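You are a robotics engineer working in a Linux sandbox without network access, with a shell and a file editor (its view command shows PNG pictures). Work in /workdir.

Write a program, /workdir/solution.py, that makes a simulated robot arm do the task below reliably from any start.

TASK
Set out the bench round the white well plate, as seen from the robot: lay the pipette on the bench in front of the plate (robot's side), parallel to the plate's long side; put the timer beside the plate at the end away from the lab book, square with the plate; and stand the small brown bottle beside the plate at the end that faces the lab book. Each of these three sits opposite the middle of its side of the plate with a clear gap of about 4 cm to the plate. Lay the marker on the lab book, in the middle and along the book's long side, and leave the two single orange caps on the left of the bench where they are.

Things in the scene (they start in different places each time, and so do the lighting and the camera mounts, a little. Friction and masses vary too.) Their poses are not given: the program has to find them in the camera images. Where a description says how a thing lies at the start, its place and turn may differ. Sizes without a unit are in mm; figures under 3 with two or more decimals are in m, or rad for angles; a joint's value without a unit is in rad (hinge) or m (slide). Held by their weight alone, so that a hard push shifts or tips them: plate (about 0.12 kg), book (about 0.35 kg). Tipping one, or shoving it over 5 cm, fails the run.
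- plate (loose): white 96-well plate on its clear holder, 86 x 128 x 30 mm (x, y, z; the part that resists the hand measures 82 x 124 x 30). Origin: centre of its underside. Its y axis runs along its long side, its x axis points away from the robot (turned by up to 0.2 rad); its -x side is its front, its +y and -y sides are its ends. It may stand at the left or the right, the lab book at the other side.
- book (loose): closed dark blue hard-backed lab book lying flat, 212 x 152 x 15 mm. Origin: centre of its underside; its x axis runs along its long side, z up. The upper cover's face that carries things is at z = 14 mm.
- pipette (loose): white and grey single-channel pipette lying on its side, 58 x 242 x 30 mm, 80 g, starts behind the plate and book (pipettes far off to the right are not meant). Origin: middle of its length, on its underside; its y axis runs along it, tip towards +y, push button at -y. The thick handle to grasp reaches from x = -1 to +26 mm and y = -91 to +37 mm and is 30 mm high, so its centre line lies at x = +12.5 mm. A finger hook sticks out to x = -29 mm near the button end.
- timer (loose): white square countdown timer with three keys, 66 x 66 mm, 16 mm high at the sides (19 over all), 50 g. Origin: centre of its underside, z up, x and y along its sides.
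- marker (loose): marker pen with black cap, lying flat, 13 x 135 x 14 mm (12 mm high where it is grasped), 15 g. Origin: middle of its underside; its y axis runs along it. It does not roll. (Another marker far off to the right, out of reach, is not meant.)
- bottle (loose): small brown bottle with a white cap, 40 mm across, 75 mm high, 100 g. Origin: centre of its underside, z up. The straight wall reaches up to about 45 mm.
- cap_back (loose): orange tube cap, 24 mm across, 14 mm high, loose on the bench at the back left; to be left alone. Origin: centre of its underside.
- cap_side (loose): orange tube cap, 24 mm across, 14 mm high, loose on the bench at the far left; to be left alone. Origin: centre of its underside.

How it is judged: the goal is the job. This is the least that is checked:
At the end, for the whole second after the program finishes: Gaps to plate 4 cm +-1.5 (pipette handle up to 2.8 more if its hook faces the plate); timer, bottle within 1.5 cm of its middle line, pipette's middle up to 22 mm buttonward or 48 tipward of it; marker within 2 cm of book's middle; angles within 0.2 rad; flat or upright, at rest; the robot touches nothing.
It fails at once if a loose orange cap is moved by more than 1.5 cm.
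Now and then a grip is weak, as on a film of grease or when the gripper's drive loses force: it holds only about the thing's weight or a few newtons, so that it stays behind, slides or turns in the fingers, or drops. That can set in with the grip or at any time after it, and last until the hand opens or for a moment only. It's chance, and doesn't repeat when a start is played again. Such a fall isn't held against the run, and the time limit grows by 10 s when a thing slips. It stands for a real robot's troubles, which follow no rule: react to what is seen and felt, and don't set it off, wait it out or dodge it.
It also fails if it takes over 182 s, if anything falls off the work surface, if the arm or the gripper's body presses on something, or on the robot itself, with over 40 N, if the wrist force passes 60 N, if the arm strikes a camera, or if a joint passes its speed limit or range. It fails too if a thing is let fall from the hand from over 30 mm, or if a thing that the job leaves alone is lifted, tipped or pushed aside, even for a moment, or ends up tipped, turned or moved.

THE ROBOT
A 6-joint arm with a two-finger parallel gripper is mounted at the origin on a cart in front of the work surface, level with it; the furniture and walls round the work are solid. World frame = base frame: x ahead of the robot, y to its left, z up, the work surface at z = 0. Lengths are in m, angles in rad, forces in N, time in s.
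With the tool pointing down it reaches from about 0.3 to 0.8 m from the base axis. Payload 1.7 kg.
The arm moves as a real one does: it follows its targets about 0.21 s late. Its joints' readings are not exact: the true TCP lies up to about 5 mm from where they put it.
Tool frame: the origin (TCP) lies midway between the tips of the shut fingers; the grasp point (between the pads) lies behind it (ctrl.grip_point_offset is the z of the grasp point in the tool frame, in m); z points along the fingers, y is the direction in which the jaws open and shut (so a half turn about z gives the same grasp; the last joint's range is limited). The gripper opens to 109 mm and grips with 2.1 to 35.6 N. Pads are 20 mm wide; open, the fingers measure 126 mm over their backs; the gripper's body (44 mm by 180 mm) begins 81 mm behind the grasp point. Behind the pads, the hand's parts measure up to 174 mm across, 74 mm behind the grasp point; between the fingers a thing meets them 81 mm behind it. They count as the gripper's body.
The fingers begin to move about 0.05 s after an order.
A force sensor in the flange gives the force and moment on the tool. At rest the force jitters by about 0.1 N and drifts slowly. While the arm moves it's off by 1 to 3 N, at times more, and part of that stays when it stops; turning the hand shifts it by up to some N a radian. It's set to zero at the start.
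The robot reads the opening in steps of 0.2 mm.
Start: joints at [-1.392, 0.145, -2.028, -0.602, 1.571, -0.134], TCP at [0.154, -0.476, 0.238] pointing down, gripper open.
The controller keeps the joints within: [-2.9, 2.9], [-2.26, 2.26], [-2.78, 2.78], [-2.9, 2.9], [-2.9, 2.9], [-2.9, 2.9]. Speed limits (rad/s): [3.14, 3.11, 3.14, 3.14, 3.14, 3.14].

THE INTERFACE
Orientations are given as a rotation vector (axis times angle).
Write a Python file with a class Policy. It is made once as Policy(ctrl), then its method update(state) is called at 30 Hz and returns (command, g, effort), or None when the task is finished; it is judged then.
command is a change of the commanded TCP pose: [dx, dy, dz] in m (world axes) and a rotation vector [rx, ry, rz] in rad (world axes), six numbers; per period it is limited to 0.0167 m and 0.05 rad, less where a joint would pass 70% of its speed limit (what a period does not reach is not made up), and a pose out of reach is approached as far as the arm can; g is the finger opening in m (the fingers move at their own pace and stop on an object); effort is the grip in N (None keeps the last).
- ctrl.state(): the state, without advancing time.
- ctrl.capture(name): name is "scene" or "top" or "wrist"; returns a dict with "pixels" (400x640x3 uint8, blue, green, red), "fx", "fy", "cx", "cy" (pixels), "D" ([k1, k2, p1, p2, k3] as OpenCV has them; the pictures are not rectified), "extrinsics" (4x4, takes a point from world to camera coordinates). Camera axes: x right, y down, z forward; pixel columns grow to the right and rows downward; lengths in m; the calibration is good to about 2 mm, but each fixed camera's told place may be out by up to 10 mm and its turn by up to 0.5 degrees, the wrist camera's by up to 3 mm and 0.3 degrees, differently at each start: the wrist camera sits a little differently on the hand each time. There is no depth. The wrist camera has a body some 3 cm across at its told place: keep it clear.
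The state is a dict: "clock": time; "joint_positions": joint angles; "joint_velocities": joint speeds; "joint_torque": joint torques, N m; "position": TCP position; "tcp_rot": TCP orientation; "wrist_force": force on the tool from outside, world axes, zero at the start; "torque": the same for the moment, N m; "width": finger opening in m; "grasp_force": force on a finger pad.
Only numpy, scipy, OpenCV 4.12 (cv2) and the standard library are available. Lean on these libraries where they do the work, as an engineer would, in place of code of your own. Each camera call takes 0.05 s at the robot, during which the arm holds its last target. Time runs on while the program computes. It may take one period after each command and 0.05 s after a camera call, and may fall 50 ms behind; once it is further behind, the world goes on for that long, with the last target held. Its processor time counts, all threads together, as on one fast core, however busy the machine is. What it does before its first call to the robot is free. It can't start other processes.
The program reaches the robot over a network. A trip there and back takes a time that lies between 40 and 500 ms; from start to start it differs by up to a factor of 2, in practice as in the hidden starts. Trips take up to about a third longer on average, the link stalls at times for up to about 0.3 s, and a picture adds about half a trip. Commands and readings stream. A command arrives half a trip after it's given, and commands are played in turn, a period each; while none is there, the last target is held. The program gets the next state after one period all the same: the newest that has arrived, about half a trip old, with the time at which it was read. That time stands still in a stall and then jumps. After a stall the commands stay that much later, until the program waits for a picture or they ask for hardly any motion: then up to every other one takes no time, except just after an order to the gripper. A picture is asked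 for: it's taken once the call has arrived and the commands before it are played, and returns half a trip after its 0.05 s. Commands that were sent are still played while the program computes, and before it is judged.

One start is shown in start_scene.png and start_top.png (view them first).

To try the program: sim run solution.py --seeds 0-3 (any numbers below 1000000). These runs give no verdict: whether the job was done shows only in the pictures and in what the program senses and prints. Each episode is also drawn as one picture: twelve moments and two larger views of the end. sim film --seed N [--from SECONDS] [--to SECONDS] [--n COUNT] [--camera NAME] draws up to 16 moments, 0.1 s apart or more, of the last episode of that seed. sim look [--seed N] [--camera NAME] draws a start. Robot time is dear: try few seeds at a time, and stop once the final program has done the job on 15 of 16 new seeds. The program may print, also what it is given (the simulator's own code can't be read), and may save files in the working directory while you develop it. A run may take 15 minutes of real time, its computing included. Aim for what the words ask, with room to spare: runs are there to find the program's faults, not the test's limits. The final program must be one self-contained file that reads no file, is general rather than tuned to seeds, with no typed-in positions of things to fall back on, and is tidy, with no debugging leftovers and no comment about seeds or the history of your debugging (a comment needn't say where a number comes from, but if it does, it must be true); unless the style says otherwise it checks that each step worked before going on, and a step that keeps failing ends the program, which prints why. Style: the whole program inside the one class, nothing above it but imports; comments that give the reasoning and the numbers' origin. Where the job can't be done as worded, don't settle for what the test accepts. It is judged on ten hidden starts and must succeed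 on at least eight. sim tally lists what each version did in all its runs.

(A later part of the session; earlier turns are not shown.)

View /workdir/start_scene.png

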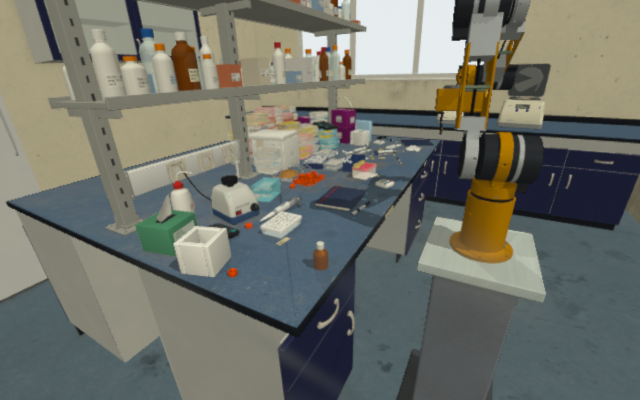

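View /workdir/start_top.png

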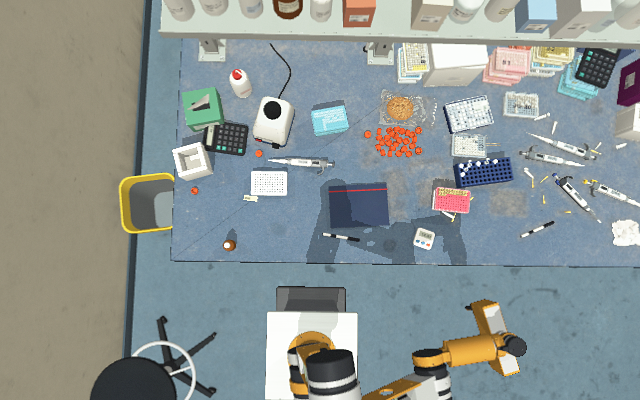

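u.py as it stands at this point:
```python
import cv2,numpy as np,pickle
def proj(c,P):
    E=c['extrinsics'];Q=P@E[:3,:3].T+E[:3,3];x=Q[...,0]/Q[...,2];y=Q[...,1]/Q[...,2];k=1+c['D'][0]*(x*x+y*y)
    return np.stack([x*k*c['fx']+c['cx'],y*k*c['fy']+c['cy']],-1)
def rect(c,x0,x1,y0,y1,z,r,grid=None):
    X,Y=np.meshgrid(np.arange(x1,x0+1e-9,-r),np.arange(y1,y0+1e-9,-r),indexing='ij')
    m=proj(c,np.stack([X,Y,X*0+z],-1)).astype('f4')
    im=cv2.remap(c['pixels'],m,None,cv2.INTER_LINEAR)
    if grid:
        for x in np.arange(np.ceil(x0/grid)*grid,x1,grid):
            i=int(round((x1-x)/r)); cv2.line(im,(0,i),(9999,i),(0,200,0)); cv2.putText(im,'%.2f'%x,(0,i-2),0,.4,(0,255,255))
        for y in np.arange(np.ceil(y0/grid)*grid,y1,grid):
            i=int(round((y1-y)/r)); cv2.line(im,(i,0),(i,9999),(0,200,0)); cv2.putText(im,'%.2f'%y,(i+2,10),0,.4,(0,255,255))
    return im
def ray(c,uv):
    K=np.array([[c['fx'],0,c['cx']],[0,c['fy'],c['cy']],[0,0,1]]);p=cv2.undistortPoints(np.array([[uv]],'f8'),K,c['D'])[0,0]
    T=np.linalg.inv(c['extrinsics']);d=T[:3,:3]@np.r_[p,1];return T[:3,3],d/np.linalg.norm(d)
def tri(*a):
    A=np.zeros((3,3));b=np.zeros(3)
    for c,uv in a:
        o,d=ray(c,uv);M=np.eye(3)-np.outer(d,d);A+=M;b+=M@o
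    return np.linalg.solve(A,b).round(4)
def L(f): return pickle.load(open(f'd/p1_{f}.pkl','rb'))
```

```bash
cd /workdir; cat > solution.py <<'E'
import itertools

import cv2
import numpy as np
from scipy.spatial import Delaunay, cKDTree
from scipy.spatial.transform import Rotation


class Policy:
    """Sets out pipette, timer, bottle and marker round the well plate and on the lab book.

    The top camera finds everything roughly; the wrist camera measures each thing before it is
    picked up and again after it is put down. Both match painted 3-D models against the picture.
    The hand always points straight down, so its pose is (x, y, z, yaw); a thing's is (x, y, yaw).
    The job is a generator that yields one command per period. Units: m, rad, N, s.
    """

    class Setback(Exception):
        """A step did not work, and may be tried again."""

    class GiveUp(Exception):
        """The job cannot go on."""

    RATE = 30
    TIME_LIMIT = 182
    MAX_SETBACKS = 4     # per thing
    GAP = 0.04           # clear gap to the plate that the task asks for
    PLACE_TOL = 0.008    # about half of the 15 mm allowed; the rest is for measuring error
    TURN_TOL = 0.09      # likewise about half of the 0.2 rad allowed

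    FULL_OPEN = 0.109
    GRIP = 25            # 25 times the heaviest thing's weight
    HOVER = 0.13         # fingertips clear the 75 mm bottle, and the whole pipette is in view
    TALL = 0.10          # height assumed for the boxes and instruments round the work
    ROOM = 0.012         # clearance that covers the camera and arm errors (about 5 mm each)
    BUMP = 15            # well above the force sensor's errors, well below the 40 N allowed

    # width: between the jaws. depth: height of the fingertips above the thing's underside; low,
    # so that the pads cover as much as they can. along: places to grip on the thing's long axis
    # (or side), best first. turns: hand yaws relative to the thing. same: number of turns in
    # which the thing counts as well placed. The order is the preferred one: the bottle, which
    # is the easiest to knock over, goes next to the plate last.
    GRASPS = {
        "marker": dict(width=0.013, depth=0.002, along=(0, 0.015, -0.015, 0.03, -0.03),
                       turns=(np.pi / 2, -np.pi / 2), same=2),
        "timer": dict(width=0.066, depth=0.002, along=(0, 0.012, -0.012),
                      turns=np.arange(4) * np.pi / 2, same=4),
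        "pipette": dict(width=0.027, depth=0.005, along=(-0.025, -0.04, -0.01),
                        turns=(np.pi / 2, -np.pi / 2), same=1),
        "bottle": dict(width=0.040, depth=0.016, along=(0,),
                       turns=np.arange(12) * np.pi / 6, same=12),
    }

    # (brightness, warmth) as measured in pictures; see features() for the two scales.
    WHITE, PALE, GREY, BLACK = (0.7, 0.35), (0.5, 0.35), (0.2, 0.3), (-0.85, 0.17)
    NAVY, BLUE, RED, BROWN = (-0.48, -0.17), (0.0, -0.25), (0.45, 0.6), (0.0, 1.1)
    WEIGHTS = np.float32([1, 2.5])  # makes white stand out from the bench about equally in both

    def __init__(self, ctrl):
        cv2.setNumThreads(1)
        self.ctrl = ctrl
        self.models = self.build_models()
        self.clouds = {name: self.build_cloud(parts) for name, parts in self.models.items()}
        self.state = None
        self.hand = None          # commanded pose
        self.opening = self.FULL_OPEN
        self.poses = {}
        self.clutter = None       # points (x, y, height) of everything else on the bench
        self.bench = None         # area known to be bench
        self.top_error = np.zeros(2)
        self.bench_z = None       # height reading at which the fingertips meet the bench
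        self.job = self.run()

    def update(self, state):
        self.state = state
        command = next(self.job, None)
        return None if command is None else (command, self.opening, self.GRIP)

    # ------------------------------------------------------------------ geometry and models

    @staticmethod
    def wrap(angle, period=2 * np.pi):
        return (angle + period / 2) % period - period / 2

    @staticmethod
    def turned(points, angle):
        c, s = np.cos(angle), np.sin(angle)
        return np.asarray(points) @ np.array([[c, s], [-s, c]])

    def build_models(self):
        """Each thing as convex prisms (outline, bottom, top, colour), in painting order.

        Figures in mm: overall sizes from the task, details measured in wrist pictures.
        """
        def box(x0, x1, y0, y1):
            return [(x0, y0), (x1, y0), (x1, y1), (x0, y1)]

        def rounded(half_x, half_y, radius):
            rim = np.exp(1j * np.pi * (np.arange(24) + 0.5) / 12)
            rim = np.c_[rim.real, rim.imag]
            return radius * rim + np.sign(rim) * (half_x - radius, half_y - radius)

        def barrel(y0, r0, y1, r1, colour):
            # A round body's outline lies at the height of its axis.
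            return [(-r0, y0), (r0, y0), (r1, y1), (-r1, y1)], 15, 15, colour

        models = {
            "plate": [(rounded(43, 64, 4), 0, 29, self.GREY),
                      (rounded(42, 63, 4), 30, 30, self.WHITE)],
            "book": [(box(-106, 106, -76, 76), 10, 15, self.NAVY),
                     (box(-106, 106, 54, 60), 15, 15, self.RED)],
            # Unlike in the task, the pipette's origin is on its centre line.
            "pipette": [barrel(121, 2.5, 107, 2.5, self.WHITE), barrel(107, 4, 80, 5.5, self.WHITE),
                        barrel(80, 7, 52, 8.5, self.WHITE), barrel(52, 10, 37, 11, self.PALE),
                        barrel(37, 12.5, -36, 14, self.WHITE), barrel(-36, 14, -68, 14.5, self.PALE),
                        barrel(-68, 15, -91, 14, self.GREY), barrel(-91, 11, -97, 11, self.PALE),
                        barrel(-97, 3.5, -112, 3.5, self.WHITE), barrel(-112, 9, -121, 8, self.GREY),
                        ([(-12, -88), (-32, -80), (-30, -73), (-12, -75)], 10, 22, self.GREY),
                        ([(-32, -80), (-42, -62), (-37, -60), (-30, -73)], 10, 22, self.GREY),
                        (box(-5, 5, -64, -39), 30, 30, (-0.4, 0.25))],
            "timer": [(rounded(33, 33, 9), 2, 15, self.GREY),
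                      (rounded(32, 32, 9), 16, 16, self.WHITE),
                      (box(3, 23, -23, 23), 17, 17, self.PALE),
                      (box(-22, -12, 14, 26), 19, 19, self.BLUE),
                      (box(-22, -12, -6, 6), 19, 19, self.BLUE),
                      (box(-22, -12, -26, -14), 19, 19, self.RED)],
            "bottle": [(rounded(20, 20, 20), 1, 48, self.BROWN),
                       (rounded(10, 10, 10), 65, 75, self.WHITE)],
            "marker": [(box(-6, 6, -67.5, 67.5), 7, 7, self.BLACK),
                       (box(-5.5, 5.5, -25, 17), 8, 8, self.WHITE),
                       (box(-5.5, 5.5, 36, 65), 8, 8, self.WHITE)],
        }
        return {name: [(np.array(outline) / 1e3, bottom / 1e3, top / 1e3, colour)
                       for outline, bottom, top, colour in parts]
                for name, parts in models.items()}

    @staticmethod
    def build_cloud(parts):
        """A thing as an obstacle: its footprint as points 3 mm apart, with its full height."""
        step, half = 0.003, 45
        footprint = np.zeros((2 * half + 1,) * 2, np.uint8)
        for outline, *_ in parts:
            cv2.fillConvexPoly(footprint, np.int32(np.round(outline / step + half)), 1)
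        xy = (np.argwhere(footprint)[:, ::-1] - half) * step
        height = max(0.014, *(part[2] for part in parts))  # the marker is painted at mid-height
        return np.c_[xy, np.full(len(xy), height)]

    def cloud(self, name, pose):
        points = self.clouds[name]
        return np.c_[self.turned(points[:, :2], pose[2]) + pose[:2], points[:, 2]]

    def clouds_of(self, names):
        return np.vstack([self.cloud(name, self.poses[name]) for name in names])

    def obstacles(self, name):
        """Everything on the bench but the named thing."""
        return np.vstack([self.clutter, self.clouds_of(n for n in self.poses if n != name)])

    # ------------------------------------------------------------------ seeing

    @staticmethod
    def project(view, points):
        """Pixels of world points (cv2.projectPoints is too slow for whole grids)."""
        local = points @ view["extrinsics"][:3, :3].T + view["extrinsics"][:3, 3]
        # Rays far outside the picture are clipped, or the distortion would fold them back in.
        x, y = (np.clip(local[..., i] / np.maximum(local[..., 2], 1e-3), -1.8, 1.8) for i in (0, 1))
        k1, k2, p1, p2, k3 = view["D"]
        r2 = x * x + y * y
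        radial = 1 + r2 * (k1 + r2 * (k2 + r2 * k3))
        u = x * radial + 2 * p1 * x * y + p2 * (r2 + 2 * x * x)
        v = y * radial + 2 * p2 * x * y + p1 * (r2 + 2 * y * y)
        return np.stack([u * view["fx"] + view["cx"], v * view["fy"] + view["cy"]], -1)

    @staticmethod
    def grid(centre, half_cells, step, z):
        """World points of a level raster; columns run along x, rows along y."""
        axes = [c + np.arange(-n, n + 1) * step for c, n in zip(centre, half_cells)]
        x, y = np.meshgrid(*axes)
        return np.dstack([x, y, np.full_like(x, z)])

    def sample(self, view, image, grid):
        return cv2.remap(image, np.float32(self.project(view, grid)), None, cv2.INTER_LINEAR)

    def features(self, view):
        """Brightness (log red) and warmth (log red/blue) of each pixel, relative to the bench.

        Shadows hardly change warmth; brightness tells white things from the bench's grey stains.
        """
        log = np.log(np.float32(view["pixels"]) + 10)  # the offset quiets the noise in the dark
        image = np.dstack([log[..., 2], log[..., 2] - log[..., 0]])
        ahead = self.sample(view, image, self.grid((0.55, 0), (40, 100), 0.005, 0)).reshape(-1, 2)
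        blue = ahead[ahead[:, 1] < -0.18]
        if len(blue) == 0:
            raise self.GiveUp("the blue bench is not in the picture")
        # The brighter half of what is blue is lit bench, rather than shadow or book.
        return image - np.median(blue[blue[:, 0] >= np.median(blue[:, 0])], axis=0)

    def capture(self, camera):
        view = dict(self.ctrl.capture(camera))
        view["eye"] = np.linalg.inv(view["extrinsics"])[:3, 3]
        view["features"] = self.features(view)
        if camera == "wrist":
            self.blank_hand(view)
        return view

    def blank_hand(self, view):
        """Paint the hand over as bench: its orange parts would pass for the bottle."""
        jaw = self.state["width"] / 2
        # Cross-sections of a finger and half the body: (half size in x, from y, to y, height).
        tip, heel = (0.011, jaw - 0.001, jaw + 0.01, 0), (0.012, jaw - 0.001, jaw + 0.014, 0.026)
        root = (0.016, jaw + 0.008, jaw + 0.036, 0.085)
        body = (0.026, 0, 0.09, 0.085), (0.026, 0, 0.09, 0.15)
        for sections, side in itertools.product([(tip, heel), (heel, root), body], (-1, 1)):
            corners = np.array([(x, side * y, z) for half, y0, y1, z in sections
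                                for x in (-half, half) for y in (y0, y1)])
            corners[:, :2] = self.turned(corners[:, :2], self.hand[3])
            pixels = self.project(view, corners + self.state["position"])
            cv2.fillConvexPoly(view["features"], cv2.convexHull(np.int32(pixels)), (0, 0))

    def render(self, name, yaw, eye, plane, step, half):
        """The thing as seen from eye (relative to its origin), cast on to a level plane.

        Returns the template and a mask of the thing with a 9 mm rim of bench.
        """
        fine = 3  # oversampling, for soft edges
        size = 2 * half + 1
        canvas = np.zeros((size * fine, size * fine, 3), np.float32)
        for outline, bottom, top, colour in self.models[name]:
            rays = self.turned(outline, yaw) - eye[:2]
            cast = np.vstack([eye[:2] + rays * (eye[2] - plane) / (eye[2] - z) for z in (bottom, top)])
            cells = (cast / step + half) * fine + (fine - 1) / 2
            cv2.fillConvexPoly(canvas, cv2.convexHull(np.int32(cells * 16)), (*colour, 1), shift=4)
        canvas = cv2.resize(canvas, (size, size), interpolation=cv2.INTER_AREA)
        rim = cv2.getStructuringElement(cv2.MORPH_ELLIPSE, (2 * round(0.009 / step) + 1,) * 2)
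        return canvas[..., :2] * self.WEIGHTS, cv2.dilate(np.float32(canvas[..., 2] > 0.3), rim)

    def match(self, name, view, centre, span, yaws, step, base=0.0, allowed=None):
        """Best (score, pose) of a thing within span of centre, its underside at height base.

        The score is the concordance correlation, which unlike plain correlation reaches 1 only
        if the colours agree as well as the pattern.
        """
        def correlate(picture, kernel):
            return cv2.matchTemplate(picture, kernel, cv2.TM_CCORR)

        parts = self.models[name]
        plane = parts[0][2]
        radius = max(np.linalg.norm(part[0], axis=1).max() for part in parts)
        half = int((radius + 0.012 + plane) / step)  # with room for the rim and for parallax
        grid = self.grid(centre, half + np.int32(np.ones(2) * span / step), step, base + plane)
        # Clipping to the model's own range keeps vivid neighbours from outweighing the thing.
        colours = np.float32([(0, 0)] + [part[3] for part in parts])
        image = self.sample(view, view["features"], grid).clip(colours.min(0), colours.max(0))
        image *= self.WEIGHTS
        power = (image ** 2).sum(2)
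        places = grid[half:-half, half:-half, :2]
        valid = 1 if allowed is None else allowed(places)
        best = (-np.inf, None)
        for yaw in yaws:
            template, mask = self.render(name, yaw, view["eye"] - (*centre, base), plane, step, half)
            mask /= mask.sum()
            weighted = template * mask[..., None]
            flat = weighted.sum((0, 1)) * mask[..., None]
            means = correlate(image, flat)  # product of the picture's and the template's mean
            spread = correlate(power, mask) + (weighted * template).sum() - 2 * means
            scores = valid * 2 * (correlate(image, weighted) - means) / spread
            peak = np.unravel_index(scores.argmax(), scores.shape)
            if scores[peak] > best[0]:
                best = (scores[peak], np.r_[places[peak], yaw])
        return best

    def refine(self, name, view, pose, span, base=0.0):
        """Match near a guess, first on a 3 mm raster and then on a 1 mm one."""
        steps = np.zeros(1) if name == "bottle" else np.arange(-3, 4)
        _, pose = self.match(name, view, pose[:2], span, pose[2] + 0.05 * steps, 0.003, base)
        return self.match(name, view, pose[:2], 0.006, pose[2] + 0.012 * steps, 0.001, base)

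    def search(self, name, view, centre, span):
        """Match in any turn, anywhere in an area that the arm can reach."""
        def allowed(places):
            valid = np.linalg.norm(places, axis=2) < 0.8
            if name == "timer":  # a corner of the plate looks much like it
                valid &= np.linalg.norm(places - self.poses["plate"][:2], axis=2) > 0.05
            return valid

        # Steps of 0.1 rad put the ends of the long things out by 6 mm at most.
        yaws = {"plate": np.arange(-3, 4) * 0.1, "bottle": [0.0],
                "timer": np.arange(-np.pi, np.pi, 0.2)}.get(name, np.arange(-np.pi, np.pi, 0.1))
        step = 0.008 if name == "book" else 0.004
        _, pose = self.match(name, view, centre, span, yaws, step, allowed=allowed)
        return self.refine(name, view, pose, 0.015)

    def search_bench(self, name, top):
        """Rough pose of a thing from the top camera, which sees all of the arm's reach."""
        score, pose = self.search(name, top, (0.55, 0), (0.25, 0.7))
        if score < 0.5:
            raise self.GiveUp(f"the {name} is not to be seen on the bench")
        return pose

    def find_clutter(self, top):
        """Points (x, y, height) of all that is neither bench nor one of the six known things."""
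        def disc(size):
            return cv2.getStructuringElement(cv2.MORPH_ELLIPSE, (int(size / step) | 1,) * 2)

        step = 0.004
        grid = self.grid((0.6, 0), (65, 170), step, 0.01)
        light, warm = cv2.split(self.sample(top, top["features"], grid))
        white = np.median(self.sample(top, top["features"], self.clouds_of(["plate"])[None])[..., 0])
        vivid = warm > 0.9  # orange caps
        # Stains are at most about half as bright as the plate, shadows not as dark as black.
        found = vivid | (light > 0.7 * white) | (light < -0.75) | (warm > 0.6) | (warm < -0.25)
        known = cKDTree(self.clouds_of(self.poses)[:, :2])
        found[found] = known.query(grid[found][:, :2], distance_upper_bound=0.02)[0] > 0.016
        solid = cv2.morphologyEx(np.uint8(found), cv2.MORPH_CLOSE, disc(0.02))
        bulky = cv2.morphologyEx(solid, cv2.MORPH_OPEN, disc(0.036))
        # Small pale patches are paper labels, except where they are litter next to a box.
        low = found & (vivid | (cv2.dilate(bulky, disc(0.1)) > 0))
        # A tall thing's top appears too far from the camera; its foot lies nearer.
        tall = grid[bulky > 0][:, :2]
        feet = tall + (top["eye"][:2] - tall) * self.TALL / top["eye"][2]
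        return np.vstack([np.c_[xy, np.full(len(xy), height)] for xy, height in
                          [(grid[low][:, :2], 0.014), (tall, self.TALL), (feet, self.TALL)]])

    def support(self, name, pose):
        """Height of a thing's underside at its middle, should it lie on the book or the plate."""
        if name not in self.GRASPS:
            return 0.0
        below = self.clouds_of(["plate", "book"])
        return below[np.linalg.norm(below[:, :2] - pose[:2], axis=1) < 0.003, 2].max(initial=0)

    def measure(self, name, view, span=0.03):
        """Update a thing's pose from a wrist picture; False if it is not where it was."""
        guess = self.poses[name]
        score, pose = self.refine(name, view, guess, span, self.support(name, guess))
        if score > 0.65:
            self.poses[name] = pose
        return score > 0.65

    def locate(self, name):
        """Measure the thing under the hand, searching ever wider if it is not there."""
        view = self.capture("wrist")
        if self.measure(name, view):
            return
        score, pose = self.search(name, view, self.hand[:2], 0.16)
        if score < 0.6:
            yield from self.travel(self.home[:2], self.hand[3].clip(-1.5, 0), self.home[2])
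            pose = self.search_bench(name, self.capture("top")) + (*self.top_error, 0)
        self.poses[name] = pose
        yield from self.travel(pose[:2], 0)
        if not self.measure(name, self.capture("wrist")):
            raise self.Setback("it is not to be seen lying as it should")

    # ------------------------------------------------------------------ planning

    def goal(self, name):
        plate, book = self.poses["plate"], self.poses["book"]
        if name == "marker":
            return book + (0, 0, np.pi / 2)
        book_end = np.sign(self.turned(book[:2] - plate[:2], -plate[2])[1])
        away = self.GAP + self.GRASPS[name]["width"] / 2
        # Half the plate is 43 x 64 mm. The pipette's hook points at the robot, out of the gap.
        offset = {"pipette": (-0.043 - away, 0), "timer": (0, -book_end * (0.064 + away)),
                  "bottle": (0, book_end * (0.064 + away))}[name]
        return plate + (*self.turned(offset, plate[2]), 0)

    def miss(self, name):
        """Distance and angle between a thing and its goal."""
        error = self.poses[name] - self.goal(name)
        turn = self.wrap(error[2], 2 * np.pi / self.GRASPS[name]["same"])
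        return np.linalg.norm(error[:2]), 0.0 if name == "bottle" else abs(turn)

    def in_place(self, name):
        distance, angle = self.miss(name)
        return distance < self.PLACE_TOL and angle < self.TURN_TOL

    def hand_room(self, hand, opening, points):
        """Least level distance between the hand and the obstacle points high enough to meet it."""
        points = points[np.abs(points[:, :2] - hand[:2]).max(1) < 0.13]
        up = points[:, 2] - hand[2]
        x, y = np.abs(self.turned(points[up > 0, :2] - hand[:2], -hand[3])).T
        up = up[up > 0]
        # The fingers' backs slope from 9 mm at the pads to 33 mm where the body begins.
        back = opening / 2 + np.interp(up, (0.015, 0.085), (0.009, 0.033))
        body = up > 0.08
        out_x = x - np.where(body, 0.022, 0.011)
        out_y = y - np.where(body, 0.09, back)
        room = np.hypot(out_x.clip(0), out_y.clip(0)) + np.maximum(out_x, out_y).clip(max=0)
        return room.min(initial=np.inf)

    def plan_grasp(self, name, goal):
        """Choose among all ways to take a thing to goal: (room, pick, place, opening, end pose)."""
        spec, pose, points = self.GRASPS[name], self.poses[name], self.obstacles(name)

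        def hand_at(thing, base, turn, along):
            offset = (0, along) if name == "pipette" else self.turned((along, 0), turn)
            xy = thing[:2] + self.turned(offset, thing[2])
            bearing = np.arctan2(xy[1], xy[0])
            twist = self.wrap(thing[2] + turn - bearing)
            # Beyond 1.9 rad the wrist camera nears the forearm, and then the last joint its stop.
            cost = 20 * max(0, abs(twist) - 1.9) + (1e3 if abs(twist) > 2.5 else 0)
            return np.r_[xy, base + spec["depth"], bearing + twist], cost

        def tightness(room):
            return 60 * max(0, 0.025 - room) + 600 * max(0, 0.007 - room)

        near_pose, near_goal = (points[np.linalg.norm(points[:, :2] - p[:2], axis=1) < 0.16]
                                for p in (pose, goal))
        pose_base, goal_base = self.support(name, pose), self.support(name, goal)
        options = []
        for turn, along in itertools.product(spec["turns"], spec["along"]):
            pick, cost = hand_at(pose, pose_base, turn, along)
            cost += 0.5 * abs(pick[3] - self.hand[3]) + 70 * abs(along - spec["along"][0])
            # Open 14 mm either side of the thing, or down to 7 mm where neighbours are close.
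            for slack in (0.014, 0.01, 0.007):
                opening = spec["width"] + 2 * slack
                pick_room = self.hand_room(pick, opening, near_pose)
                if pick_room > slack:
                    break
            cost += tightness(pick_room + slack - 0.014)
            for k in range(spec["same"]):
                end = goal + (0, 0, 2 * np.pi * k / spec["same"])
                place, twist_cost = hand_at(end, goal_base, turn, along)
                place_room = self.hand_room(place, spec["width"] + 0.016, near_goal)
                total = cost + twist_cost + tightness(place_room) + 0.7 * abs(place[3] - pick[3])
                options.append((total, (min(pick_room, place_room), pick, place, opening, end)))
        return min(options, key=lambda option: option[0])[1]

    def blockers(self, name, waiting):
        """The things still to be moved that lie on this one's goal."""
        spot = cKDTree(self.cloud(name, self.goal(name))[:, :2])
        return [other for other in waiting if other != name
                and spot.query(self.clouds_of([other])[:, :2])[0].min() < self.ROOM]

    def bench_spots(self, step):
        """Raster of places that are surely on the bench and well within reach."""
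        spots = self.grid((0.55, 0), (int(0.25 / step), int(0.6 / step)), step, 0)[..., :2]
        reach = np.linalg.norm(spots, axis=2)
        return spots[(self.bench.find_simplex(spots) >= 0) & (reach > 0.36) & (reach < 0.7)]

    def parking(self, name):
        """A free place near a thing, clear of all goals."""
        taken = np.vstack([self.obstacles(name)] + [self.cloud(n, self.goal(n)) for n in self.GRASPS])
        spots = self.bench_spots(0.02)
        radius = np.linalg.norm(self.clouds[name][:, :2], axis=1).max()
        room = cKDTree(taken[:, :2]).query(spots)[0] - radius
        way = sum(np.linalg.norm(spots - p[:2], axis=1) for p in (self.poses[name], self.goal(name)))
        # Room counts up to 35 mm, which is enough for a finger.
        return np.r_[spots[np.argmin(way - 30 * room.clip(max=0.035))], self.goal(name)[2]]

    def next_move(self, waiting):
        """The thing to move next and where to. If all goals are taken, one thing is parked."""
        blockers = {name: self.blockers(name, waiting) for name in waiting}
        moves = [(name, self.goal(name)) for name in waiting if not blockers[name]]
        if not moves:
            moves = [(name, self.parking(name)) for name in waiting
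                     if any(name in others for others in blockers.values())]
        rooms = []
        for move in moves:
            rooms.append(self.plan_grasp(*move)[0])
            if rooms[-1] > self.ROOM / 2:
                return move
        return moves[np.argmax(rooms)]

    def plan_carry(self, name, pick, place):
        """Level path of the hand from pick to place: straight, or by one corner if that is lower.

        Things are carried low, so that one that slips out neither tips nor tumbles.
        """
        points = self.obstacles(name)
        # Map of the highest obstacle within ROOM of each 5 mm cell.
        step, corner = 0.005, np.array([0.0, -1.0])
        heights = np.zeros((220, 400), np.float32)

        def cells(xy):
            return tuple(np.int32((xy - corner) / step + 0.5).clip(0, (219, 399)).T)

        np.maximum.at(heights, cells(points[:, :2]), points[:, 2])
        heights = cv2.dilate(heights, cv2.getStructuringElement(cv2.MORPH_ELLIPSE, (7, 7)))
        # The load with the fingers, and the hand's body 80 mm higher, in the hand's frame.
        finger = self.GRASPS[name]["width"] / 2 + 0.016
        load = self.turned(self.clouds_of([name])[::3, :2] - pick[:2], -pick[3])
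        load = np.vstack([load, list(itertools.product((-0.01, 0.01), (-finger, finger)))])
        body = np.array(list(itertools.product((-0.022, 0.022), np.linspace(-0.09, 0.09, 9))))
        options = []
        for via in [(pick[:2] + place[:2]) / 2, *self.bench_spots(0.035)]:
            first, second = np.linalg.norm(via - pick[:2]), np.linalg.norm(place[:2] - via)
            yaw = pick[3] + (place[3] - pick[3]) * first / (first + second + 1e-9)
            path = np.array([pick, (*via, 0, yaw), place])
            hands = np.vstack([np.linspace(a, b, 25) for a, b in zip(path, path[1:])])
            spin = np.exp(1j * hands[:, 3:])
            under = []
            for shape in (load, body):
                swept = (spin * (shape @ (1, 1j)) + (hands[:, :2] @ (1, 1j))[:, None]).ravel()
                under.append(heights[cells(np.c_[swept.real, swept.imag])].max())
            floor = max(under[0], under[1] - 0.08)
            # The long things get more air, as their ends may droop.
            air = 0.014 if name in ("bottle", "timer") else 0.022
            path[:, 2] = floor + air + self.GRASPS[name]["depth"]
            options.append((first + second + 6 * floor, path))  # 6 cm of detour per cm of height
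        return min(options, key=lambda option: option[0])[1]

    # ------------------------------------------------------------------ moving

    def hand_reading(self):
        x_axis = Rotation.from_rotvec(self.state["tcp_rot"]).apply((1, 0, 0))
        return np.r_[self.state["position"], np.arctan2(x_axis[1], x_axis[0])]

    def wait(self, seconds, until=lambda: False):
        for _ in range(round(seconds * self.RATE)):
            if until():
                return True
            yield np.zeros(6)
        return False

    def arrived(self):
        error = self.hand_reading() - self.hand
        return np.linalg.norm(error[:3]) < 0.003 and abs(self.wrap(error[3])) < 0.015

    def glide(self, path, speed, stop=lambda: False, turn_speed=1.2, settle=True):
        """Lead the hand through the poses of path. Returns True if stop() broke it off."""
        steps = []
        for leg in np.diff(np.vstack([self.hand, path]), axis=0):
            count = 1 + int(self.RATE * max(np.linalg.norm(leg[:3]) / speed, abs(leg[3]) / turn_speed))
            steps += [leg / count] * count
        ramp = np.ones(8 if speed > 0.03 else 2)  # a moving average softens starts and corners
        for step in np.apply_along_axis(np.convolve, 0, np.array(steps), ramp / ramp.size):
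            if stop():
                return True
            self.hand = self.hand + step
            yield np.r_[step[:3], 0, 0, step[3]]
        if settle:
            yield from self.wait(1.5, lambda: stop() or self.arrived())
        return stop()

    def at_height(self, z):
        return np.r_[self.hand[:2], z, self.hand[3]]

    def force_watch(self, limit):
        """A test of whether the upward force on the hand has grown by more than limit."""
        start = self.state["wrist_force"][2]
        return lambda: self.state["wrist_force"][2] - start > limit

    def travel(self, xy, yaw, z=HOVER):
        """Move the empty hand above the bench."""
        if self.hand[2] < self.HOVER - 0.005:
            yield from self.rise()
        self.opening = self.FULL_OPEN
        yield from self.glide([(*xy, z, yaw)], 0.35)

    def rise(self):
        """Straight up, opening wide only once the fingers are clear of their neighbours."""
        yield from self.glide([self.at_height(self.HOVER)], 0.18, settle=False)
        self.opening = self.FULL_OPEN
        yield from self.wait(1.5, lambda: self.arrived() and self.state["width"] > 0.1)

    def feel_down(self, lowest):
        """Creep down until the hand or its load meets something; the height there, or None.

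        Arm and network answer about half a second late, so at 8 mm/s it overshoots by 4 mm.
        """
        yield from self.wait(0.15)
        touched = self.force_watch(2.5)
        if not (yield from self.glide([self.at_height(lowest)], 0.008, touched, settle=False)):
            yield from self.wait(0.5, touched)
        return self.state["position"][2] if touched() else None

    def move_fingers(self, opening, done):
        self.opening = opening
        finished = yield from self.wait(2.0, done)
        yield from self.wait(0.15)
        return finished

    def release(self):
        opening = min(self.FULL_OPEN, self.held_width + 0.016)
        yield from self.move_fingers(opening, lambda: self.state["width"] > opening - 0.004)

    # ------------------------------------------------------------------ the job

    def pick_up(self, name, pick, opening):
        """Lower the fingers round a thing and shut them."""
        spec = self.GRASPS[name]
        base = pick[2] - spec["depth"]
        bumped = self.force_watch(self.BUMP)
        self.opening = opening
        # Fast to just above the thing, then slowly enough to stop in time if a finger lands on it.
        above = base + self.clouds[name][0, 2] + 0.012
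        over = [(*pick[:2], z, pick[3]) for z in (self.hand[2], above)]
        yield from self.glide(over, 0.16, bumped, settle=False)
        # The arm's height may be out by 5 mm, too much for the flat things: feel for the bench.
        feel = base == 0 and (self.bench_z is None or spec["depth"] < 0.004)
        level = 0.0 if self.bench_z is None else self.bench_z
        stop_z = level + ((0.007 if self.bench_z is None else 0.004) if feel else pick[2])
        if (yield from self.glide([self.at_height(stop_z)], 0.04, bumped)):
            raise self.Setback("the hand met something on the way down")
        if feel:
            contact = yield from self.feel_down(-0.009)
            if contact is None:
                raise self.Setback("the fingers did not find the bench")
            self.bench_z = contact
            yield from self.glide([self.at_height(contact + pick[2])], 0.03)
        yield from self.move_fingers(0.0, lambda: self.state["grasp_force"] > self.GRIP / 2
                                     or self.state["width"] < spec["width"] - 0.008)
        self.held_width = self.state["width"]
        if abs(self.held_width - spec["width"]) > 0.007:
            yield from self.move_fingers(opening, lambda: self.state["width"] > opening - 0.004)
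            raise self.Setback(f"the fingers shut to {1e3 * self.held_width:.0f} mm")

    def lost(self):
        """The fingers close in as a thing slides out from between them."""
        return self.state["width"] < self.held_width - 0.005

    def put_down(self, z):
        """Lower the load until it stands, which is expected with the hand at z, and let go."""
        bumped = self.force_watch(self.BUMP)
        if (yield from self.glide([self.at_height(z + 0.003)], 0.04, bumped)):
            contact = self.state["position"][2]
        else:
            contact = yield from self.feel_down(z - 0.004)
        if contact is not None:
            yield from self.glide([self.at_height(contact)], 0.03, settle=False)
        yield from self.release()

    def transfer(self, name, goal):
        """Take a thing to goal and measure where it ended up."""
        _, pick, *_ = self.plan_grasp(name, goal)
        yield from self.travel(pick[:2], pick[3])
        yield from self.locate(name)
        _, pick, place, opening, end = self.plan_grasp(name, goal)
        path = self.plan_carry(name, pick, place)
        yield from self.pick_up(name, pick, opening)

        # A thing that is held well looks the same to the wrist camera after the lift as before.
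        pose, pick_z = self.poses[name], self.hand[2]
        base = self.support(name, pose)
        path[:, 2] += pick_z - pick[2]
        score, before = self.refine(name, self.capture("wrist"), pose, 0.012, base)
        if not (yield from self.glide(path[:1], 0.07, self.lost)):
            lift = self.hand[2] - pick_z
            new_score, after = self.refine(name, self.capture("wrist"), before, 0.012, base + lift)
            if np.linalg.norm((after - before)[:2]) > 0.004 or new_score < score - 0.15:
                yield from self.put_down(pick_z)
                raise self.Setback("it slipped in the fingers as it was lifted")

        bumped = self.force_watch(self.BUMP)
        if (yield from self.glide(path[1:], 0.16, lambda: self.lost() or bumped(), 0.9)):
            hand = self.hand_reading()
            turn = hand[3] - pick[3]
            self.poses[name] = np.r_[hand[:2] + self.turned(pose[:2] - pick[:2], turn), pose[2] + turn]
            if self.lost():
                raise self.Setback("it slipped out of the fingers")
            yield from self.glide(path[:1], 0.1)
            yield from self.put_down(pick_z)
            self.poses[name] = pose
            raise self.Setback("it met something on the way")
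        yield from self.put_down(place[2] + pick_z - pick[2])
        self.poses[name] = end
        yield from self.rise()
        yield from self.locate(name)

    def survey(self):
        """Find everything from above, then measure plate and book from close by."""
        top = self.capture("top")
        for name in self.models:
            self.poses[name] = self.search_bench(name, top)
        self.clutter = self.find_clutter(top)
        errors = []
        for name in sorted(("plate", "book"),
                           key=lambda n: np.linalg.norm(self.poses[n][:2] - self.hand[:2])):
            rough = self.poses[name]
            yield from self.look_over(name)
            errors.append((self.poses[name] - rough)[:2])
        # The top camera's mounting error shifts everything it sees by about the same amount.
        self.top_error = np.mean(errors, axis=0)
        self.clutter[:, :2] += self.top_error
        for name in self.GRASPS:
            self.poses[name][:2] += self.top_error
        # Bench and floor look alike, but between things that lie on the bench there is bench.
        self.bench = Delaunay([p[:2] for p in [*self.poses.values(), *map(self.goal, self.GRASPS)]])

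    def look_over(self, name):
        """Measure the plate or the book, from where the things set out there are in view too."""
        yield from self.travel(self.poses[name][:2] - (0.07, 0), 0, 0.18)
        view = self.capture("wrist")
        if not self.measure(name, view, 0.045):
            raise self.GiveUp(f"the wrist camera does not find the {name}")
        return view

    def set_out(self):
        yield from self.survey()
        setbacks = dict.fromkeys(self.GRASPS, 0)
        checked = False
        while True:
            waiting = [name for name in self.GRASPS if not self.in_place(name)]
            if not waiting:
                if checked:
                    return
                # One last picture of it all, in case a later move has disturbed something.
                view = yield from self.look_over("plate")
                for name in ("timer", "pipette", "bottle"):
                    if not self.measure(name, view):
                        yield from self.travel(self.poses[name][:2], 0)
                        yield from self.locate(name)
                checked = True
                continue
            name, goal = self.next_move(waiting)
            try:
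                yield from self.transfer(name, goal)
                if np.allclose(goal, self.goal(name)) and not self.in_place(name):
                    raise self.Setback("it ended up %.3f m and %.2f rad off" % self.miss(name))
            except self.Setback as setback:
                print(f"{self.state['clock']:.0f} s, {name}: {setback}")
                yield from self.rise()
                setbacks[name] += 1
                if setbacks[name] == self.MAX_SETBACKS:
                    raise self.GiveUp(f"moving the {name} keeps failing") from setback

    def run(self):
        self.hand = self.home = self.hand_reading()
        try:
            yield from self.set_out()
            print("Done; off by", ", ".join(
                f"{name} {1e3 * self.miss(name)[0]:.0f} mm {self.miss(name)[1]:.2f} rad"
                for name in self.GRASPS))
        except (self.GiveUp, self.Setback) as reason:
            print(f"Stopped: {reason}")
E
cat > t1.py <<'E'
from u import *
import time,sys
from solution import Policy
np.set_printoptions(precision=3,suppress=True,linewidth=200)
class C:
    def capture(s,n): return s.v
c=C();base=pickle.load(open('d/p0_0.pkl','rb'))['top']
ims=[]
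def draw(p,v,im,sc=1,off=(0,0)):
    for n,q in p.poses.items():
        for o,b,t,col in p.models[n]:
            P=np.c_[p.turned(o,q[2])+q[:2],np.full(len(o),t)]
            cv2.polylines(im,[np.int32(((p.project(v,P)-off+.5)*sc-.5)*16)],True,(0,0,255),1,cv2.LINE_AA,4)
if __name__=='__main__':
  for f in ['start_top.png']+[f'pics/look_{i}.png' for i in [1,2,3]+list(range(6,15))][1:]:
    p=Policy(c);c.v=dict(base,pixels=cv2.imread(f));t=time.process_time();v=p.capture('top');s=''
    for n in p.models:
        sc,p.poses[n]=p.search(n,v,(.55,0),(.25,.7));s+=f'{n} {sc:.2f} '
    cl=p.find_clutter(v);print(s,time.process_time()-t)
    im=cv2.resize(v['pixels'][80:290,150:510],None,fx=1.8,fy=1.8);draw(p,v,im,1.8,(150,80))
    for q,h in zip(np.int32((p.project(v,cl*(1,1,0))-(150,80))*1.8),cl[:,2]): cv2.circle(im,tuple(q),0,(255,0,255) if h>.05 else (0,255,0))
    ims.append(im)
  cv2.imwrite('m.png',np.vstack([np.hstack(ims[i:i+3]) for i in range(0,12,3)]))
  for f in (7423,3373,6828):
    o=L(f);p=Policy(c);c.v=o['top'];v=p.capture('top')
    for n in p.models: p.poses[n]=p.search_bench(n,v)
    vs=[]
    for st,w in o['w'][1:8]:
        p.state=st;p.hand=p.hand_reading();c.v=w;vs.append(p.capture('wrist'))
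    for n,q in p.poses.items():
        print(n,q)
        for v in vs:
            u=p.project(v,np.r_[q[:2],0])
            if 90<u[0]<550 and 40<u[1]<230:
                t=time.process_time();s,r=p.refine(n,v,q,.03);print('     %.2f'%s,r,u.round(),'%.2f'%(time.process_time()-t))
  cv2.imwrite('a.png',np.hstack([vs[5]['pixels'],vs[5]['pixels']*(vs[5]['features'][...,:1]!=0)]))
E
python3 t1.py
```

View /workdir/m.png

View /workdir/a.png

```text
plate 0.86 book 0.85 pipette 0.85 timer 0.92 bottle 0.92 marker 0.82  3.1614433880000004
plate 0.89 book 0.82 pipette 0.77 timer 0.92 bottle 0.89 marker 0.90  3.370733597
plate 0.93 book 0.84 pipette 0.80 timer 0.94 bottle 0.90 marker 0.92  2.9497846809999997
plate 0.84 book 0.81 pipette 0.82 timer 0.92 bottle 0.95 marker 0.89  3.1888385770000003
plate 0.77 book 0.88 pipette 0.79 timer 0.90 bottle 0.85 marker 0.88  3.2460959339999995
plate 0.87 book 0.87 pipette 0.82 timer 0.93 bottle 0.80 marker 0.89  3.0016194629999973
plate 0.90 book 0.89 pipette 0.84 timer 0.95 bottle 0.90 marker 0.91  2.8767150840000006
plate 0.77 book 0.90 pipette 0.79 timer 0.90 bottle 0.88 marker 0.88  2.953623145999998
plate 0.92 book 0.85 pipette 0.81 timer 0.93 bottle 0.88 marker 0.90  3.1537829110000004
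plate 0.86 book 0.85 pipette 0.83 timer 0.93 bottle 0.88 marker 0.88  3.0104627430000015
plate 0.92 book 0.90 pipette 0.81 timer 0.94 bottle 0.93 marker 0.84  2.804465886999999
plate 0.92 book 0.85 pipette 0.81 timer 0.94 bottle 0.88 marker 0.91  3.080252903999998
plate [0.565 0.182 0.038]
     0.91 [0.559 0.198 0.05 ] [189.  86.] 0.14
     0.90 [0.562 0.196 0.05 ] [441.  86.] 0.13
     0.76 [0.56  0.194 0.062] [353. 206.] 0.13
book [ 0.564 -0.205 -1.654]
     0.88 [ 0.562 -0.189 -1.63 ] [261.  86.] 0.23
     0.87 [ 0.564 -0.187 -1.63 ] [511.  88.] 0.19
pipette [ 0.614  0.025 -0.004]
     0.76 [0.613 0.038 0.008] [476. 170.] 0.16
     0.61 [0.611 0.038 0.008] [367. 198.] 0.17
     0.72 [0.613 0.039 0.008] [331. 170.] 0.18
     0.77 [ 0.613  0.041 -0.004] [186. 122.] 0.18
timer [ 0.521  0.042 -0.054]
     0.95 [ 0.519  0.057 -0.018] [307. 123.] 0.06
     0.96 [ 0.522  0.058 -0.018] [546. 126.] 0.06
     0.81 [ 0.52   0.054 -0.016] [417. 186.] 0.06
     0.93 [ 0.52   0.056 -0.016] [276. 139.] 0.07
bottle [0.525 0.303 0.   ]
     0.92 [0.518 0.319 0.   ] [ 99. 123.] 0.02
     0.92 [0.521 0.317 0.   ] [339. 120.] 0.01
marker [ 0.421 -0.349 -0.368]
     0.83 [ 0.422 -0.334 -0.356] [377. 202.] 0.08
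plate [ 0.537 -0.172 -0.162]
     0.92 [ 0.524 -0.169 -0.15 ] [235. 110.] 0.17
     0.89 [ 0.526 -0.17  -0.15 ] [482. 111.] 0.15
book [ 0.586  0.095 -1.68 ]
     0.83 [ 0.57   0.094 -1.668] [260.  66.] 0.24
     0.85 [ 0.573  0.099 -1.656] [514.  69.] 0.23
     0.79 [ 0.574  0.098 -1.668] [420. 191.] 0.22
     0.72 [ 0.573  0.096 -1.656] [303. 222.] 0.25
     0.76 [ 0.572  0.095 -1.668] [219. 188.] 0.24
pipette [ 0.648 -0.087 -0.018]
     0.72 [ 0.637 -0.085  0.006] [472. 167.] 0.20
     0.51 [ 0.639 -0.08   0.006] [297.  55.] 0.19
timer [0.495 0.351 0.52 ]
     0.96 [0.479 0.349 0.52 ] [300. 145.] 0.07
bottle [ 0.463 -0.282  0.   ]
     0.90 [ 0.454 -0.281  0.   ] [326. 170.] 0.02
marker [ 0.465 -0.092 -0.542]
     0.91 [ 0.453 -0.092 -0.53 ] [179. 169.] 0.08
     0.81 [ 0.454 -0.092 -0.53 ] [412. 169.] 0.08
     0.82 [ 0.458 -0.09  -0.53 ] [485.  52.] 0.08
plate [ 0.551 -0.214 -0.174]
     0.84 [ 0.56  -0.211 -0.148] [270.  98.] 0.13
     0.76 [ 0.564 -0.208 -0.15 ] [517. 100.] 0.12
book [ 0.489  0.165 -1.654]
     0.94 [ 0.492  0.17  -1.628] [209. 150.] 0.22
     0.94 [ 0.496  0.174 -1.628] [448. 150.] 0.21
pipette [ 0.678  0.069 -0.016]
     0.82 [0.687 0.075 0.01 ] [448. 118.] 0.19
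     0.82 [0.685 0.074 0.01 ] [326. 138.] 0.18
     0.57 [0.685 0.072 0.01 ] [273. 209.] 0.18
     0.72 [0.684 0.076 0.008] [133. 165.] 0.20
timer [ 0.433 -0.279  0.27 ]
     0.90 [ 0.446 -0.28   0.308] [324. 193.] 0.07
     0.90 [ 0.449 -0.275  0.306] [547. 193.] 0.07
bottle [ 0.441 -0.019  0.   ]
     0.90 [ 0.446 -0.02   0.   ] [127. 188.] 0.01
     0.86 [ 0.45  -0.019  0.   ] [355. 187.] 0.02
     0.85 [ 0.45  -0.022  0.   ] [498. 129.] 0.02
     0.84 [ 0.451 -0.02   0.   ] [356.  75.] 0.01
marker [0.402 0.316 0.12 ]
     0.89 [0.4   0.317 0.158] [109. 215.] 0.09
     0.83 [0.405 0.316 0.146] [328. 216.] 0.10
```

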